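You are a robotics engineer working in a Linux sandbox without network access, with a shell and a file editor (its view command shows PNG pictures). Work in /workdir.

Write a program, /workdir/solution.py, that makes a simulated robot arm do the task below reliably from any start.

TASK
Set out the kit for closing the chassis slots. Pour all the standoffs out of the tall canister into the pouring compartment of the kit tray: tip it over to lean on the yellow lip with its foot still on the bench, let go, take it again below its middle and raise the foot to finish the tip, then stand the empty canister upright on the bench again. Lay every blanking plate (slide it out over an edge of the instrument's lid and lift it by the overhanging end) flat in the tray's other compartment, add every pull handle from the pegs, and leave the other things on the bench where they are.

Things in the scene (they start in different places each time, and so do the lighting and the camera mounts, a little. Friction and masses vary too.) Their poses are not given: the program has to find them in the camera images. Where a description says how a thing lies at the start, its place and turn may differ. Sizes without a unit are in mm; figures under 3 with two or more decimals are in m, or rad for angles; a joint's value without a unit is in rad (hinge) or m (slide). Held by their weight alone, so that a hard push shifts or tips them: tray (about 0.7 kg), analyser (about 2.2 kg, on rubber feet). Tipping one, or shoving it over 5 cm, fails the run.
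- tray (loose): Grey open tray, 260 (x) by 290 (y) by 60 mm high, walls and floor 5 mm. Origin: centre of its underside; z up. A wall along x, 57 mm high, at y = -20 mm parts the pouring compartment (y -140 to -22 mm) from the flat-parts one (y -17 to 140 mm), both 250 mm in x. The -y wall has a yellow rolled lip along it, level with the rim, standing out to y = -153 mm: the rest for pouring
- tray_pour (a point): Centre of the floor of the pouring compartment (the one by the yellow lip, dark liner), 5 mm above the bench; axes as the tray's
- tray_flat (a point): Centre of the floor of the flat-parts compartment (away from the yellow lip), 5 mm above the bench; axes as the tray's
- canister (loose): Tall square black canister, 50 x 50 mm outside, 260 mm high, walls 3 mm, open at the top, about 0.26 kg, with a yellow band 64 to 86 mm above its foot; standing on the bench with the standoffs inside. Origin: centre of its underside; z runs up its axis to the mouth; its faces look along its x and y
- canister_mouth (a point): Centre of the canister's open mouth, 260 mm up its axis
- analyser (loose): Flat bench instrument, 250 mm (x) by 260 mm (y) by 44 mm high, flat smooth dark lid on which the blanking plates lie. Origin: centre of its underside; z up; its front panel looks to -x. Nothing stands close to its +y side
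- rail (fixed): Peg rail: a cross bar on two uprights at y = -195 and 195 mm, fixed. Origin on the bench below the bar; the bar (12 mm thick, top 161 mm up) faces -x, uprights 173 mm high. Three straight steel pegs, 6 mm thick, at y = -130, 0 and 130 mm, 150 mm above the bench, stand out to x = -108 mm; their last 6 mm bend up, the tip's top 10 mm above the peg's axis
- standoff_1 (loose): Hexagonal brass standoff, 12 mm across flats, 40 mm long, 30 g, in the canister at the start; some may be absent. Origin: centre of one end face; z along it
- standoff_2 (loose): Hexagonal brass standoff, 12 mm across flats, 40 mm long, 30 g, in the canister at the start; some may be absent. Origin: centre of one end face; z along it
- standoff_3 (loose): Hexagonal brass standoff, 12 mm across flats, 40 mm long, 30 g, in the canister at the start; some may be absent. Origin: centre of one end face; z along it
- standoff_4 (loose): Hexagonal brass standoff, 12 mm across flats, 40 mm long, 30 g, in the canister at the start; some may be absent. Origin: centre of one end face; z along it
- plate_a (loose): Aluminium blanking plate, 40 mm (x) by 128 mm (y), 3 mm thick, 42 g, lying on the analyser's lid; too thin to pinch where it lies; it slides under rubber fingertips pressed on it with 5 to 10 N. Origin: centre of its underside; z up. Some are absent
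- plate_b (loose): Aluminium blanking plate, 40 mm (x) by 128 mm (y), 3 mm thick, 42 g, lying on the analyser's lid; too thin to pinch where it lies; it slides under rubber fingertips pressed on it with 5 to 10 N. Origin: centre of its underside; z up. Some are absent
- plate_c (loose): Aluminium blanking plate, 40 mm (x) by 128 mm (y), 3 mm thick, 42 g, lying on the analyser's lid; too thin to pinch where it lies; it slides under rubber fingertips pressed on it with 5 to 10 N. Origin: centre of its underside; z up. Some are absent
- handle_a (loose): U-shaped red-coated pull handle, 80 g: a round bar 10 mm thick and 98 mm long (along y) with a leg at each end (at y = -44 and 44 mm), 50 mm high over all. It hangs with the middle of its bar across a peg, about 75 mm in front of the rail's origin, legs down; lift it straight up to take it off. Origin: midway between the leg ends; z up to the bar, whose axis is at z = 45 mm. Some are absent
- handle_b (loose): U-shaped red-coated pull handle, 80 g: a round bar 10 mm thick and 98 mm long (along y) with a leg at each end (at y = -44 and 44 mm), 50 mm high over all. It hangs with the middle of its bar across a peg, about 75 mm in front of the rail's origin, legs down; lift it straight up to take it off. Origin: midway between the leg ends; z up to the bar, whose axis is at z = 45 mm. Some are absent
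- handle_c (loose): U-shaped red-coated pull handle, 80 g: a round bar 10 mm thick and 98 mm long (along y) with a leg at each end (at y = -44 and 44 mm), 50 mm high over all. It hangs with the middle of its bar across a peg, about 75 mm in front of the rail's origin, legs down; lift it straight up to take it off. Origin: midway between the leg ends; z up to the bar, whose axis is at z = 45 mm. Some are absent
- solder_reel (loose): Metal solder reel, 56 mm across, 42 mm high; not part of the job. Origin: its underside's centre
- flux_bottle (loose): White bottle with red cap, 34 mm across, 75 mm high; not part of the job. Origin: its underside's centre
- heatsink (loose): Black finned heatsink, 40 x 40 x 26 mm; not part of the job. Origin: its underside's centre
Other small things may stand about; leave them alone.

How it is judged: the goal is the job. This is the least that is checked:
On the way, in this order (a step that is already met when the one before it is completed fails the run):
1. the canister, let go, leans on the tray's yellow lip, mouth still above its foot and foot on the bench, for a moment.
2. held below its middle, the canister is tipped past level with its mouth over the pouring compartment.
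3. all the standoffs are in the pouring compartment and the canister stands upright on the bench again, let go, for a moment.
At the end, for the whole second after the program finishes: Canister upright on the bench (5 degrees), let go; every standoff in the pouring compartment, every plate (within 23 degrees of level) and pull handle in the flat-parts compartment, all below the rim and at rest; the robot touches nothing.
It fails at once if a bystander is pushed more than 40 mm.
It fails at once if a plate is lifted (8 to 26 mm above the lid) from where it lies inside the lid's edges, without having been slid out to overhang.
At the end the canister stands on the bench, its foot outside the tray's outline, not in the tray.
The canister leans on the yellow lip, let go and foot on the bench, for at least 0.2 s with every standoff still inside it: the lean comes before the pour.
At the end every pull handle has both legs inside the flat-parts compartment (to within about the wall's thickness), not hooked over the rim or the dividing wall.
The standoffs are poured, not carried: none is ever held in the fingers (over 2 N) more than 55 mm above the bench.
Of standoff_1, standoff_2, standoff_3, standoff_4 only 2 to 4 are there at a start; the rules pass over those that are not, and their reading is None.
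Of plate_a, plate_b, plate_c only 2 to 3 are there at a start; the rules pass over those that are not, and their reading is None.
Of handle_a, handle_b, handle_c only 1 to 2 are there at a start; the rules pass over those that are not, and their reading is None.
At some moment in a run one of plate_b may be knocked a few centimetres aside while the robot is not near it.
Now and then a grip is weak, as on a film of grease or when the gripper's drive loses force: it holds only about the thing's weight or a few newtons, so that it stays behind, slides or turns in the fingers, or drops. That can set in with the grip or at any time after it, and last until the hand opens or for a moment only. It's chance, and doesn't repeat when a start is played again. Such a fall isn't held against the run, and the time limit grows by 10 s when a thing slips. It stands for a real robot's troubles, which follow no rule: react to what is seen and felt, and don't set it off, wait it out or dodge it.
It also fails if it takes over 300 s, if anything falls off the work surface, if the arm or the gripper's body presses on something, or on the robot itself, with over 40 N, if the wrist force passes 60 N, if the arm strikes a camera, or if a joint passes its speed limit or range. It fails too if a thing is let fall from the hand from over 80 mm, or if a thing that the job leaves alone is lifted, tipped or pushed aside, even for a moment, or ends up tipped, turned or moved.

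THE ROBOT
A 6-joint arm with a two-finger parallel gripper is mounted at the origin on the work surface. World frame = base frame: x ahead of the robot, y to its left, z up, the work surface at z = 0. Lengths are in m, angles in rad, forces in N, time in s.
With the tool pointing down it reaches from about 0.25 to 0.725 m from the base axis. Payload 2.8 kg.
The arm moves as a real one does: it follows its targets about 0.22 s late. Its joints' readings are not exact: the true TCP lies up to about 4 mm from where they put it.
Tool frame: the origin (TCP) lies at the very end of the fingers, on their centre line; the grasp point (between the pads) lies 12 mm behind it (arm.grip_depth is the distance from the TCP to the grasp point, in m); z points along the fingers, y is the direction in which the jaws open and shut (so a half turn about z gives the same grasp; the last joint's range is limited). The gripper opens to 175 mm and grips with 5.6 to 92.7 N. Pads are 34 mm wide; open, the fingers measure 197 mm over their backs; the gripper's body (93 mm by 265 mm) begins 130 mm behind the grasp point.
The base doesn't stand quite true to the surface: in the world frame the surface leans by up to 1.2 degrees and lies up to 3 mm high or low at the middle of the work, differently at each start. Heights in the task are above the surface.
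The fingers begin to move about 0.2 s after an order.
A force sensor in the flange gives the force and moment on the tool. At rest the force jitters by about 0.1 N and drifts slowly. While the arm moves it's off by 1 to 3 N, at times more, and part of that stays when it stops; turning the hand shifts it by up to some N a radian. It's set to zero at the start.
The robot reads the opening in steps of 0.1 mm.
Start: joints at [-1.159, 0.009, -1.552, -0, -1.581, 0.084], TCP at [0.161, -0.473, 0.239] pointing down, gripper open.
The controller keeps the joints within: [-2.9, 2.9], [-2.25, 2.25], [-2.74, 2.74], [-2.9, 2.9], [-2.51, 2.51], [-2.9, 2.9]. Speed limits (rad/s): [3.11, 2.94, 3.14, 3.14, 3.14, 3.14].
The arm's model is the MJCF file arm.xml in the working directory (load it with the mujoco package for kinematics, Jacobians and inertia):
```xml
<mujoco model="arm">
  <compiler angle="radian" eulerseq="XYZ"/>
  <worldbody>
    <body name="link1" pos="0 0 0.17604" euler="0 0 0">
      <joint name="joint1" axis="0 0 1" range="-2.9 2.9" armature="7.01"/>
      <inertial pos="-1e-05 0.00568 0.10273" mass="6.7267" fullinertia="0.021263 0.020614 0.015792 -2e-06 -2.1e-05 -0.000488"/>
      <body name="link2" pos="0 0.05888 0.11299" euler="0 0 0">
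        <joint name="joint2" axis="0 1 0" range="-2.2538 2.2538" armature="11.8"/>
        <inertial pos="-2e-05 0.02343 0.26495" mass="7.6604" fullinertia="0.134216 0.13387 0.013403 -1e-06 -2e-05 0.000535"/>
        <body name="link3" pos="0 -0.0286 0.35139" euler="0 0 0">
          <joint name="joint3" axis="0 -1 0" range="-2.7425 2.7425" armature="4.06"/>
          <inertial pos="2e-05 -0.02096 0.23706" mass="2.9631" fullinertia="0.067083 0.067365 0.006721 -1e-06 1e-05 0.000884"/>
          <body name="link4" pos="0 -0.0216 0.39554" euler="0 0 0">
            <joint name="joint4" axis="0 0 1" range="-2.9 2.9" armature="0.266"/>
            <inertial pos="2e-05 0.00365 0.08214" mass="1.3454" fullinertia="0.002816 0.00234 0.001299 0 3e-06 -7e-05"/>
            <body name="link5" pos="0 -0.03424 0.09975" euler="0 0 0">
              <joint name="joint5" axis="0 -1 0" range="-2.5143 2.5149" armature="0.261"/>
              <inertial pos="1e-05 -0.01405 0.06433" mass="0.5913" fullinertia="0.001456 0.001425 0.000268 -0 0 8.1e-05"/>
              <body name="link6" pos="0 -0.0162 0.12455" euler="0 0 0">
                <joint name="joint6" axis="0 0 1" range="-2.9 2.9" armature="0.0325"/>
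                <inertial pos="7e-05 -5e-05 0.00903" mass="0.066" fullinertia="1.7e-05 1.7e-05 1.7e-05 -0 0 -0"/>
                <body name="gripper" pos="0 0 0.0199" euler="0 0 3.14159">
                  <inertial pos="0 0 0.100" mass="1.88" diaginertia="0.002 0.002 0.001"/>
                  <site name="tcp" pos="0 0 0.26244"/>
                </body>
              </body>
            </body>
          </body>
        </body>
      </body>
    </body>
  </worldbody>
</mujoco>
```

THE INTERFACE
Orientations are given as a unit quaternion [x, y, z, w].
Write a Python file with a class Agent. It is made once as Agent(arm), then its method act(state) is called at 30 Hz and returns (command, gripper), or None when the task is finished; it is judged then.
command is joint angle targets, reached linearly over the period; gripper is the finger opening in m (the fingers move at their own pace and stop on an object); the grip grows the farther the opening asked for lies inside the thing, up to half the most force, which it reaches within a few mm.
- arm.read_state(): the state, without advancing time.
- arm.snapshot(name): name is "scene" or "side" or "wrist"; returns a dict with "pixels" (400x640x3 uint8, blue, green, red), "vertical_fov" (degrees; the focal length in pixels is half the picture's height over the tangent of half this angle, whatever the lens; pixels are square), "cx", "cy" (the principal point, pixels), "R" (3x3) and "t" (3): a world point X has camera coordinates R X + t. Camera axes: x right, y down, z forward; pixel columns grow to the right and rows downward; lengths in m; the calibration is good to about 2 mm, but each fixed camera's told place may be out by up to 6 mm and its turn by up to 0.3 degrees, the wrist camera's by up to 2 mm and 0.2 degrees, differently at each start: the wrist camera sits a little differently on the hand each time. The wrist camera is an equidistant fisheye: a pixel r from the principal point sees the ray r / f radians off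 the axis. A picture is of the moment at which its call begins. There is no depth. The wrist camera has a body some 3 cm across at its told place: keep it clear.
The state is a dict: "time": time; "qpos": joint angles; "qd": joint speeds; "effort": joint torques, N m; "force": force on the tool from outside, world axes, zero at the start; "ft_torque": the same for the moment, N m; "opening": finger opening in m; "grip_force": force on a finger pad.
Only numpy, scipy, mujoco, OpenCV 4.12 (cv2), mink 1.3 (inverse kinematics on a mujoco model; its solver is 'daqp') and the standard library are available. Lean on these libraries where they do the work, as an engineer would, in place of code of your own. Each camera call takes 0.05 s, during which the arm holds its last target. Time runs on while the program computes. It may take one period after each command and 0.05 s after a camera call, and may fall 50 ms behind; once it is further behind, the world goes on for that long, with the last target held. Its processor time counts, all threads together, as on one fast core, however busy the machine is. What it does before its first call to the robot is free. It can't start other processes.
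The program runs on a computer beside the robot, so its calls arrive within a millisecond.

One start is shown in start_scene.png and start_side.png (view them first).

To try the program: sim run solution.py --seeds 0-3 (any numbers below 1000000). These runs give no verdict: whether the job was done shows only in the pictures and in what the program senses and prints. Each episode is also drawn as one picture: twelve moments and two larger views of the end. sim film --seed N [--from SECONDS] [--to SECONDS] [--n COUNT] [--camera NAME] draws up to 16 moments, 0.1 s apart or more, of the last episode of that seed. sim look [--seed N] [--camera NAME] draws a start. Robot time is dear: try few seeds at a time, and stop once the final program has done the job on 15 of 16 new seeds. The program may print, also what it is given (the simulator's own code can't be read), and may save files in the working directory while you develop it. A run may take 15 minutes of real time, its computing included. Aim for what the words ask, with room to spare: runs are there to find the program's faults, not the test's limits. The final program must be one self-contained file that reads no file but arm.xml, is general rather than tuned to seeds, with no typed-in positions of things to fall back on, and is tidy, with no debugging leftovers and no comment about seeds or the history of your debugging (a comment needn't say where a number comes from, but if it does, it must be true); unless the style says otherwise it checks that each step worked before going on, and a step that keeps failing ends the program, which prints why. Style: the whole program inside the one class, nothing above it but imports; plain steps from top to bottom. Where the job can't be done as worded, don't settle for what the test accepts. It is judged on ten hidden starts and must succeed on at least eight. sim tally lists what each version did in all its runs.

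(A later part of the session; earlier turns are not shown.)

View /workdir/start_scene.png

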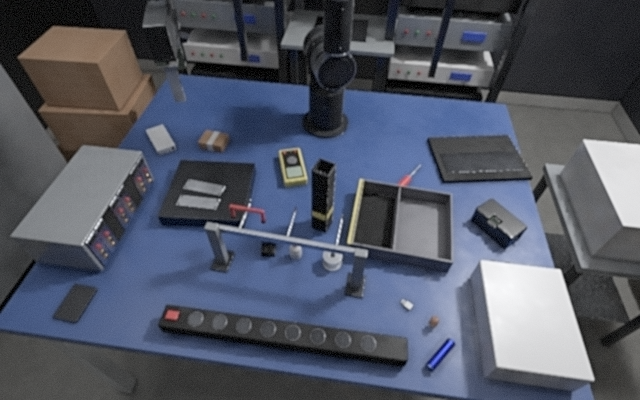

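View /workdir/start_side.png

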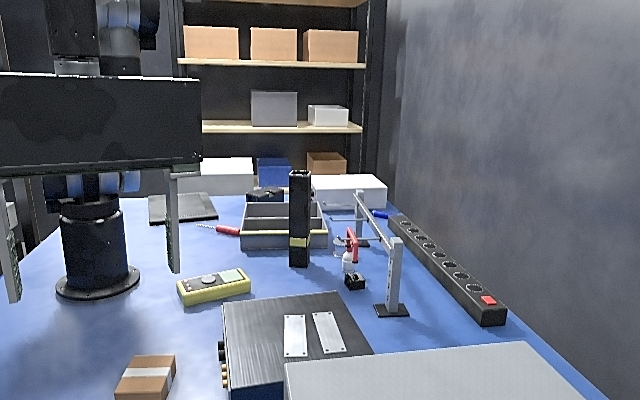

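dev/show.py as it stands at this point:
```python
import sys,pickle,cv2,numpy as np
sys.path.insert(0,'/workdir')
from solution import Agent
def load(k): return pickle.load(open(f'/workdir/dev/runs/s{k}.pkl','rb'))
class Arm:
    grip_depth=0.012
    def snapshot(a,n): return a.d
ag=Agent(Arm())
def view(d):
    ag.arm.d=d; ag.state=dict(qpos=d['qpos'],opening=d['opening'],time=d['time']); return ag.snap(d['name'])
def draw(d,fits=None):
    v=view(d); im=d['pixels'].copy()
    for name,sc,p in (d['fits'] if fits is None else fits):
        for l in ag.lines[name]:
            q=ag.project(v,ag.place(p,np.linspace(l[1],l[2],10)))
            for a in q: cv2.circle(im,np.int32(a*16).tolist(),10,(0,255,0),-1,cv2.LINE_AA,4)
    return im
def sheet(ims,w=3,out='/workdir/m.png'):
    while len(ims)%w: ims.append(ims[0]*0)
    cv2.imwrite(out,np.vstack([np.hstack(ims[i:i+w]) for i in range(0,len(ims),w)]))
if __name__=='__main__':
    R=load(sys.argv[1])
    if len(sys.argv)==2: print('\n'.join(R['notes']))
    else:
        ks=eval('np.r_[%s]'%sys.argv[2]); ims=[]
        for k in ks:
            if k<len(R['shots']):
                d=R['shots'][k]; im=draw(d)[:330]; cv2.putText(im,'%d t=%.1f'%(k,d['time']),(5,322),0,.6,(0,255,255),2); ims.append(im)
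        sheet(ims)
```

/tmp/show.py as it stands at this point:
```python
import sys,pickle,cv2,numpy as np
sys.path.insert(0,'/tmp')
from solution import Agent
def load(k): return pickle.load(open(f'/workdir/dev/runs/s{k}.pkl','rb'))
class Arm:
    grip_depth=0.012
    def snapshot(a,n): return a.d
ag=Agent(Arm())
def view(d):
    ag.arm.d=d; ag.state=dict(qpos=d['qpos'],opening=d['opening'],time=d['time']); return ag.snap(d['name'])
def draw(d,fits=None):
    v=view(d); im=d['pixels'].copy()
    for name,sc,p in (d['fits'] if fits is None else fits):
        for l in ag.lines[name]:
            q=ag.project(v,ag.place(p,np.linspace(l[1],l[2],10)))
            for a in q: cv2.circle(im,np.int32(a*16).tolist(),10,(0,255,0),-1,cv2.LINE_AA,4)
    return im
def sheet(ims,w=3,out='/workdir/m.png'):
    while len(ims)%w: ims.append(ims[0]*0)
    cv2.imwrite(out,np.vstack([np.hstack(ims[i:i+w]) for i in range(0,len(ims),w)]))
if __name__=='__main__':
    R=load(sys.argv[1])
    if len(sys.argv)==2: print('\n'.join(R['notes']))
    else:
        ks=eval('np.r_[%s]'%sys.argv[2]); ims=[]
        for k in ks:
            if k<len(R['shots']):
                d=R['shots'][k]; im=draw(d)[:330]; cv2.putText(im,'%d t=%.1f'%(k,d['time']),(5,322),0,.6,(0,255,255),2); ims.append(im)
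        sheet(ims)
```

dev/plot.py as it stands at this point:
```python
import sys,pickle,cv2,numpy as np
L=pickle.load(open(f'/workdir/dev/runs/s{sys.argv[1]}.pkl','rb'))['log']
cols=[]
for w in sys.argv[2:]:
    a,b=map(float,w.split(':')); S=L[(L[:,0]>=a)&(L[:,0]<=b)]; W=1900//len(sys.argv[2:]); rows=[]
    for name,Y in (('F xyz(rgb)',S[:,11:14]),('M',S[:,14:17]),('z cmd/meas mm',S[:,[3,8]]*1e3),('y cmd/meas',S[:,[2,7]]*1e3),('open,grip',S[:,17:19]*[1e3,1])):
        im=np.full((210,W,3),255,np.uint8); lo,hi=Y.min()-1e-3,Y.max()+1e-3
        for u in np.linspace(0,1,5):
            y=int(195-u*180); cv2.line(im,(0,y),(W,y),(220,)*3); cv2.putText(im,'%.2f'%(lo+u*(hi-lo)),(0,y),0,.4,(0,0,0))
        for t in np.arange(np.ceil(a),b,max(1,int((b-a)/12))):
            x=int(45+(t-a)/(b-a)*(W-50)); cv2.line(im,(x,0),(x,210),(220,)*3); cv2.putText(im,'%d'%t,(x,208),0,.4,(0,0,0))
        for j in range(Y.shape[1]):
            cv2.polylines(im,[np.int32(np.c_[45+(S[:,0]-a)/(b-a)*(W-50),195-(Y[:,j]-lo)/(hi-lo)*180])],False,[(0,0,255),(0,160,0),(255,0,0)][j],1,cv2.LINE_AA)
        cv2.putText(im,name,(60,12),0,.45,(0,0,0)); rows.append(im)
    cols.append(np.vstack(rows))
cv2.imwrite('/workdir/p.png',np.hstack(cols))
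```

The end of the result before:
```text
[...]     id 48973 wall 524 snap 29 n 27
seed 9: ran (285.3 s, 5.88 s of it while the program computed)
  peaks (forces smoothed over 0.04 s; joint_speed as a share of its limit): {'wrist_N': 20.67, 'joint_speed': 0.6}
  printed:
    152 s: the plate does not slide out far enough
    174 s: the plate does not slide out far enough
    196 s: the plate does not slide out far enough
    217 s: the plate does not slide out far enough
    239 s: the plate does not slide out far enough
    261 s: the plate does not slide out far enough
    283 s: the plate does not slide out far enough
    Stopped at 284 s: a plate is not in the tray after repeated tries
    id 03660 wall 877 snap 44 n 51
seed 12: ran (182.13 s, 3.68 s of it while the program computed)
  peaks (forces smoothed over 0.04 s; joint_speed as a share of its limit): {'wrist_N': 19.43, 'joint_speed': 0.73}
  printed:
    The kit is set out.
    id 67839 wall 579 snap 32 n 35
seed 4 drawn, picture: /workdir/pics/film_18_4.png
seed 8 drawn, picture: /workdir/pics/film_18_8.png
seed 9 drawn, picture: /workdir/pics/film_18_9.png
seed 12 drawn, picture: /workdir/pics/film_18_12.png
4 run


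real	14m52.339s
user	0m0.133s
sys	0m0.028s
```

```bash
cd /workdir; python dev/show.py 8 | cut -c1-170 | grep -v "fit \(plate\|lid\)" | tail -75; echo; python dev/show.py 9 | cut -c1-170 | awk '$1>118 && $1<156'; python dev/plot.py 9 130:152; python - <<'E'
import sys; sys.path.insert(0,'dev')
from show import *
A=load(8)['shots']; B=load(9)['shots']
sheet([draw(d,[])[:330] for d in A[-3:]+B[20:26]])
E
```

View /workdir/pics/film_18_8.png

View /workdir/m.png

```text
        ...,
        [12.8049, 10.9756, 10.9756],
        [21.0366, 19.2073, 19.2073],
        [11.8902, 10.9756, 10.061 ]]], shape=(400, 640, 3), dtype=float32), k=7) hand [ 0.4502 -0.1079  0.31    1.4948  0.    ] open 0.1200 grip 0.0
  52.3 brass False 7
  52.3 > look_at_lid
  56.6 < look_at_lid [array([ 0.5017, -0.3149,  0.0491, -0.0538,  0.    ,  0.    ]), array([ 0.3726, -0.3141,  0.0491,  0.0038,  0.    ,  0.    ])] hand [ 0.4488 -0.2164 
  56.6 > slide_plate
  60.2 < feel True hand [ 0.5012 -0.3229  0.0507 -1.6246  0.    ] open 0.0040 grip 4.2
  64.5 > pinch_plate
  66.8 < feel False hand [ 0.5149 -0.1704  0.0387 -1.6273  0.    ] open 0.0539 grip 0.0
  67.5 < close None hand [ 0.5149 -0.1704  0.0387 -1.6273  0.    ] open 0.0392 grip 46.3
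  67.9 > see_held_plate
  68.4   fit held plate [10] 0.79 [ 0.5126 -0.2207  0.0736 -0.0623 -0.0245  0.    ] d [  1   0   1  -6 -24   0]
  68.4 < see_held_plate [ 0.0504  0.0005  0.0099  1.565  -0.0245  0.    ] hand [ 0.5149 -0.1704  0.0637 -1.6273  0.    ] open 0.0392 grip 46.3
  69.0 < pinch_plate [ 0.0504  0.0005  0.0099  1.565  -0.0245  0.    ] hand [ 0.5149 -0.1704  0.2    -1.6273  0.    ] open 0.0392 grip 46.3
  69.0 > put_plate
  71.0 > see_held_plate
  71.6   fit held plate [11] 0.75 [ 0.4418  0.3984  0.2093 -0.0856  0.0152  0.    ] d [ 1 -2 -1 -3 40  0]
  71.6 < see_held_plate [0.0522 0.0019 0.0093 1.5615 0.0152 0.    ] hand [ 0.4439  0.4506  0.2    -1.6471  0.    ] open 0.0392 grip 46.3
  71.8   fit tray [12] 0.64 [ 0.5119  0.3395  0.0036 -0.081   0.      0.    ] d [-3  5  0 -5  0  0]
  75.8 < feel True hand [ 0.4412  0.4567  0.008  -1.6518  0.    ] open 0.0392 grip 52.2
  77.3 > count_in_tray
  78.5 < count_in_tray 1 hand [ 0.5235  0.482   0.2    -1.6518  0.    ] open 0.1750 grip 0.0
  78.5 > look_at_lid
  82.0 < look_at_lid [array([ 0.3723, -0.314 ,  0.0477,  0.0072,  0.    ,  0.    ])] hand [ 0.4513 -0.2166  0.2    -1.678   0.    ] open 0.1750 grip 0.0
  82.0 > slide_plate
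  85.4 < feel True hand [ 0.3724 -0.322   0.0514 -1.5636  0.    ] open 0.0040 grip 5.6
  90.2 > pinch_plate
  92.5 < feel False hand [ 0.3884 -0.1566  0.0394 -1.6199  0.    ] open 0.0539 grip 0.0
  93.2 < close None hand [ 0.3884 -0.1566  0.0394 -1.6199  0.    ] open 0.0392 grip 46.3
  93.6 > see_held_plate
  94.0   fit held plate [16] 0.79 [ 0.3866 -0.2068  0.0747 -0.0561 -0.0353  0.    ] d [  1   0   1  -7 -35   0]
  94.0 < see_held_plate [ 0.0502  0.0007  0.0102  1.5638 -0.0353  0.    ] hand [ 0.3884 -0.1566  0.0644 -1.6199  0.    ] open 0.0392 grip 46.3
  94.6 < pinch_plate [ 0.0502  0.0007  0.0102  1.5638 -0.0353  0.    ] hand [ 0.3884 -0.1566  0.2    -1.6199  0.    ] open 0.0392 grip 46.3
  94.6 > put_plate
  96.6 > see_held_plate
  97.4   fit held plate [17] 0.64 [ 0.487   0.4003  0.2082 -0.073   0.0129  0.    ] d [-1 -1 -2 15 48  0]
  97.4 < see_held_plate [0.0514 0.0003 0.0082 1.5787 0.0129 0.    ] hand [ 0.4909  0.4515  0.2    -1.6518  0.    ] open 0.0392 grip 46.3
  97.7   fit tray [18] 0.65 [ 0.5089  0.3411  0.0036 -0.0636  0.      0.    ] d [-3  2  0 17  0  0]
 101.3 < feel True hand [ 0.486   0.4535  0.0106 -1.6344  0.    ] open 0.0392 grip 50.8
 102.9 > count_in_tray
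 104.0 < count_in_tray 2 hand [ 0.518   0.4838  0.2    -1.6344  0.    ] open 0.1750 grip 0.0
 104.0 > look_at_lid
 107.6 < look_at_lid [] hand [ 0.4499 -0.2171  0.2    -1.6876  0.    ] open 0.1750 grip 0.0
 107.6 > look_at_pegs
 110.5   fit handle [21] 0.63 [ 0.6348  0.1274  0.1139  0.0048  0.     -0.0453] d [  2   4  -4  15   0 -45]
 110.5   fit handle [21] 0.65 [ 0.6373 -0.0073  0.1138 -0.0102  0.     -0.0798] d [  3  -1  -4   0   0 -80]
 110.5   fit handle [21] -0.00 [ 0.6075 -0.1164  0.1152 -0.4942  0.      0.0828] d [ 1  2 -3 16  0 83]
 110.5 < look_at_pegs [array([ 0.6348,  0.1274,  0.1139,  0.0048,  0.    , -0.0453]), array([ 0.6373, -0.0073,  0.1138, -0.0102,  0.    , -0.0798])] hand [ 0.5176 -0.0053
 110.5 > take_handle
 112.4   fit handle [22] 0.64 [ 0.6289  0.1246  0.1139 -0.0039  0.      0.0536] d [-6 -3  0 -9  0 99]
 115.5 < feel False hand [ 0.6304  0.1246  0.1339 -0.0039  0.    ] open 0.1161 grip 0.0
 116.2 < close None hand [ 0.6304  0.1246  0.1339 -0.0039  0.    ] open 0.0970 grip 46.3
 117.1 < take_handle -0.0453 hand [ 0.6304  0.1246  0.2189 -0.0039  0.    ] open 0.0970 grip 46.3
 117.1 > put_handle
 122.3 < feel True hand [ 0.5404  0.3641  0.0305 -1.6344  0.45  ] open 0.0970 grip 46.4
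 123.7 > count_in_tray
 124.9 < count_in_tray 1 hand [ 0.518   0.4838  0.2    -1.6344  0.    ] open 0.1750 grip 0.0
 124.9 > look_at_pegs
 127.7   fit handle [24] 0.01 [ 0.61    0.1228  0.1141  0.5695  0.     -0.1497] d [   1   -4   -4   80    0 -150]
 127.7   fit handle [24] 0.65 [ 0.637  -0.0074  0.1138 -0.0049  0.     -0.0637] d [  2  -1  -4   6   0 -64]
 127.7   fit handle [24] -0.00 [ 0.6075 -0.1164  0.1152 -0.4942  0.      0.0828] d [ 1  2 -3 16  0 83]
 127.7 < look_at_pegs [array([ 0.637 , -0.0074,  0.1138, -0.0049,  0.    , -0.0637])] hand [ 0.5176 -0.0053  0.31   -0.0105  0.    ] open 0.1750 grip 0.0
 127.7 > take_handle
 129.4   fit handle [25] 0.59 [ 0.6315 -0.0059  0.1138  0.0036  0.      0.0358] d [ -5   1   0   8   0 100]
 132.5 < feel False hand [ 0.6325 -0.0059  0.1338  0.0036  0.    ] open 0.1161 grip 0.0
 133.2 < close None hand [ 0.6325 -0.0059  0.1338  0.0036  0.    ] open 0.0970 grip 46.3
 134.1 < take_handle -0.0637 hand [ 0.6325 -0.0059  0.2188  0.0036  0.    ] open 0.0970 grip 46.3
 134.1 > put_handle
 139.5 < feel True hand [ 0.5442  0.424   0.0289 -1.6344  0.45  ] open 0.0970 grip 46.3
 140.8 > count_in_tray
 142.0 < count_in_tray 3 hand [ 0.518   0.4838  0.2    -1.6344  0.    ] open 0.1750 grip 0.0
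 142.0 > look_at_pegs
 142.8 !! force [ -2.3205  23.2065 -32.7044]

 118.2 < pinch_plate [ 0.0541 -0.0003  0.0077  1.5796  0.0117  0.    ] hand [ 0.3623 -0.1569  0.2    -1.9458  0.    ] open 0.0392 grip 46.3
 118.2 > put_plate
 119.9 > see_held_plate
 120.6   fit held plate [20] 0.46 [0.4656 0.3214 0.2038 0.0807 0.0479 0.    ] d [ 0 -2 -4  0 36  0]
 120.6 < see_held_plate [ 0.0564 -0.0002  0.0038  1.5801  0.0479  0.    ] hand [ 0.4617  0.3776  0.2    -1.4994  0.    ] open 0.0392 grip 46.3
 120.9   fit tray [21] 0.54 [ 0.4958  0.2718 -0.0002  0.0867  0.      0.    ] d [-4  2  0 15  0  0]
 124.3 < feel True hand [ 0.4561  0.382   0.0092 -1.4841  0.    ] open 0.0392 grip 51.7
 125.9 > count_in_tray
 127.0   fit plate [22] 0.65 [0.409  0.3219 0.0078 0.1111 0.     0.    ] d [-1 -1  0  7  0  0]
 127.0   fit plate [22] 0.65 [0.46   0.3274 0.0078 0.0901 0.     0.    ] d [ -1  -1   0 -14   0   0]
 127.0   fit plate [22] 0.45 [0.4118 0.295  0.0078 0.1168 0.     0.    ] d [-1 -1  0 13  0  0]
 127.0   fit plate [22] 0.43 [0.4629 0.2998 0.0078 0.1001 0.     0.    ] d [-1 -2  0 -4  0  0]
 127.0   fit plate [22] 0.42 [0.457  0.3605 0.0078 0.0892 0.     0.    ] d [ -1  -1   0 -15   0   0]
 127.0 < count_in_tray 2 hand [ 0.4834  0.4143  0.2    -1.4841  0.    ] open 0.1750 grip 0.0
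 127.0 > look_at_lid
 130.4   fit lid [23] 0.57 [ 0.4086 -0.3266  0.0078 -0.1072  0.      0.    ] d [ 0 -2  0 -2  0  0]
 130.4   fit plate [23] 0.76 [ 0.3775 -0.3729  0.0518 -0.1635  0.      0.    ] d [-1 -1  0 -4  0  0]
 130.4   fit plate [23] 0.25 [ 0.4128 -0.4281  0.0518  1.3425  0.      0.    ] d [  1   0   0 -16   0   0]
 130.4   fit plate [23] 0.23 [ 0.3418 -0.3195  0.0518  1.3548  0.      0.    ] d [ -1   1   0 -56   0   0]
 130.4   fit plate [23] 0.20 [ 0.3272 -0.4146  0.0518 -1.6319  0.      0.    ] d [  0   2   0 -59   0   0]
 130.4   fit plate [23] 0.22 [ 0.4363 -0.436   0.0518 -1.67    0.      0.    ] d [ 1 -1  0  8  0  0]
 130.4 < look_at_lid [array([ 0.3775, -0.3729,  0.0518, -0.1635,  0.    ,  0.    ])] hand [ 0.4197 -0.2219  0.2    -1.6764  0.    ] open 0.1750 grip 0.0
 130.4 > slide_plate
 133.9 < feel True hand [ 0.3762 -0.3808  0.0545 -1.7343  0.    ] open 0.0040 grip 4.6
 139.9   fit plate [24] 0.75 [ 0.3935 -0.2406  0.0508 -0.7121  0.      0.    ] d [ 1  1  0 23  0  0]
 139.9   fit plate [24] 0.22 [ 0.3963 -0.3044  0.0508  0.8132  0.      0.    ] d [  1  -3   0 -22   0   0]
 139.9   fit plate [24] 0.23 [ 0.3875 -0.1817  0.0508  0.9334  0.      0.    ] d [  1   3   0 -59   0   0]
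 139.9   fit plate [24] 0.12 [ 0.3755 -0.2095  0.0508 -1.6097  0.      0.    ] d [ 1 -1  0 16  0  0]
 139.9 > slide_plate
 143.1 < feel True hand [ 0.3883 -0.2466  0.0532 -2.2829  0.    ] open 0.0040 grip 5.5
 146.1   fit plate [25] 0.74 [ 0.3962 -0.2372  0.0511 -0.7268  0.      0.    ] d [0 1 0 9 0 0]
 146.1   fit plate [25] 0.21 [ 0.399  -0.3002  0.0511  0.8225  0.      0.    ] d [  0  -2   0 -13   0   0]
 146.1   fit plate [25] 0.10 [ 0.3798 -0.1902  0.0511  1.3664  0.      0.    ] d [-1 -3  0 60  0  0]
 146.1   fit plate [25] 0.18 [ 0.3768 -0.2134  0.0511 -1.6642  0.      0.    ] d [ 2 -2  0 14  0  0]
 146.1 > slide_plate
 149.2 < feel True hand [ 0.3909 -0.2432  0.0532 -2.2976  0.    ] open 0.0040 grip 5.8
 152.3   fit plate [26] 0.74 [ 0.3987 -0.235   0.0512 -0.7348  0.      0.    ] d [1 1 0 1 0 0]
 152.3   fit plate [26] 0.22 [ 0.4025 -0.2963  0.0512  0.8513  0.      0.    ] d [ 1 -1  0 16  0  0]
 152.3   fit plate [26] 0.13 [ 0.3837 -0.185   0.0512  1.3016  0.      0.    ] d [ 1  3  0 -5  0  0]
 152.3 > recover
 153.8 > look_at_lid
 154.7   fit lid [27] 0.52 [ 0.4087 -0.3239  0.0072 -0.105   0.      0.    ] d [0 3 0 2 0 0]
 154.7   fit plate [27] 0.74 [ 0.3987 -0.2347  0.0512 -0.7354  0.      0.    ] d [-1 -1  0 -2  0  0]
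 154.7   fit plate [27] 0.28 [ 0.4541 -0.438   0.0512 -1.6745  0.      0.    ] d [0 0 0 1 0 0]
 154.7   fit plate [27] 0.25 [ 0.3929 -0.4317  0.0512 -1.672   0.      0.    ] d [-1  0  0  4  0  0]
 154.7   fit plate [27] 0.26 [ 0.383  -0.4307  0.0512 -1.6754  0.      0.    ] d [ 1 -2  0  0  0  0]
 154.7   fit plate [27] 0.22 [ 0.4337 -0.4358  0.0512 -1.6725  0.      0.    ] d [-2 -1  0  3  0  0]
 154.7 < look_at_lid [array([ 0.3987, -0.2347,  0.0512, -0.7354,  0.    ,  0.    ])] hand [ 0.4196 -0.2242  0.2    -1.678   0.    ] open 0.1750 grip 0.0
 154.7 > slide_plate
```

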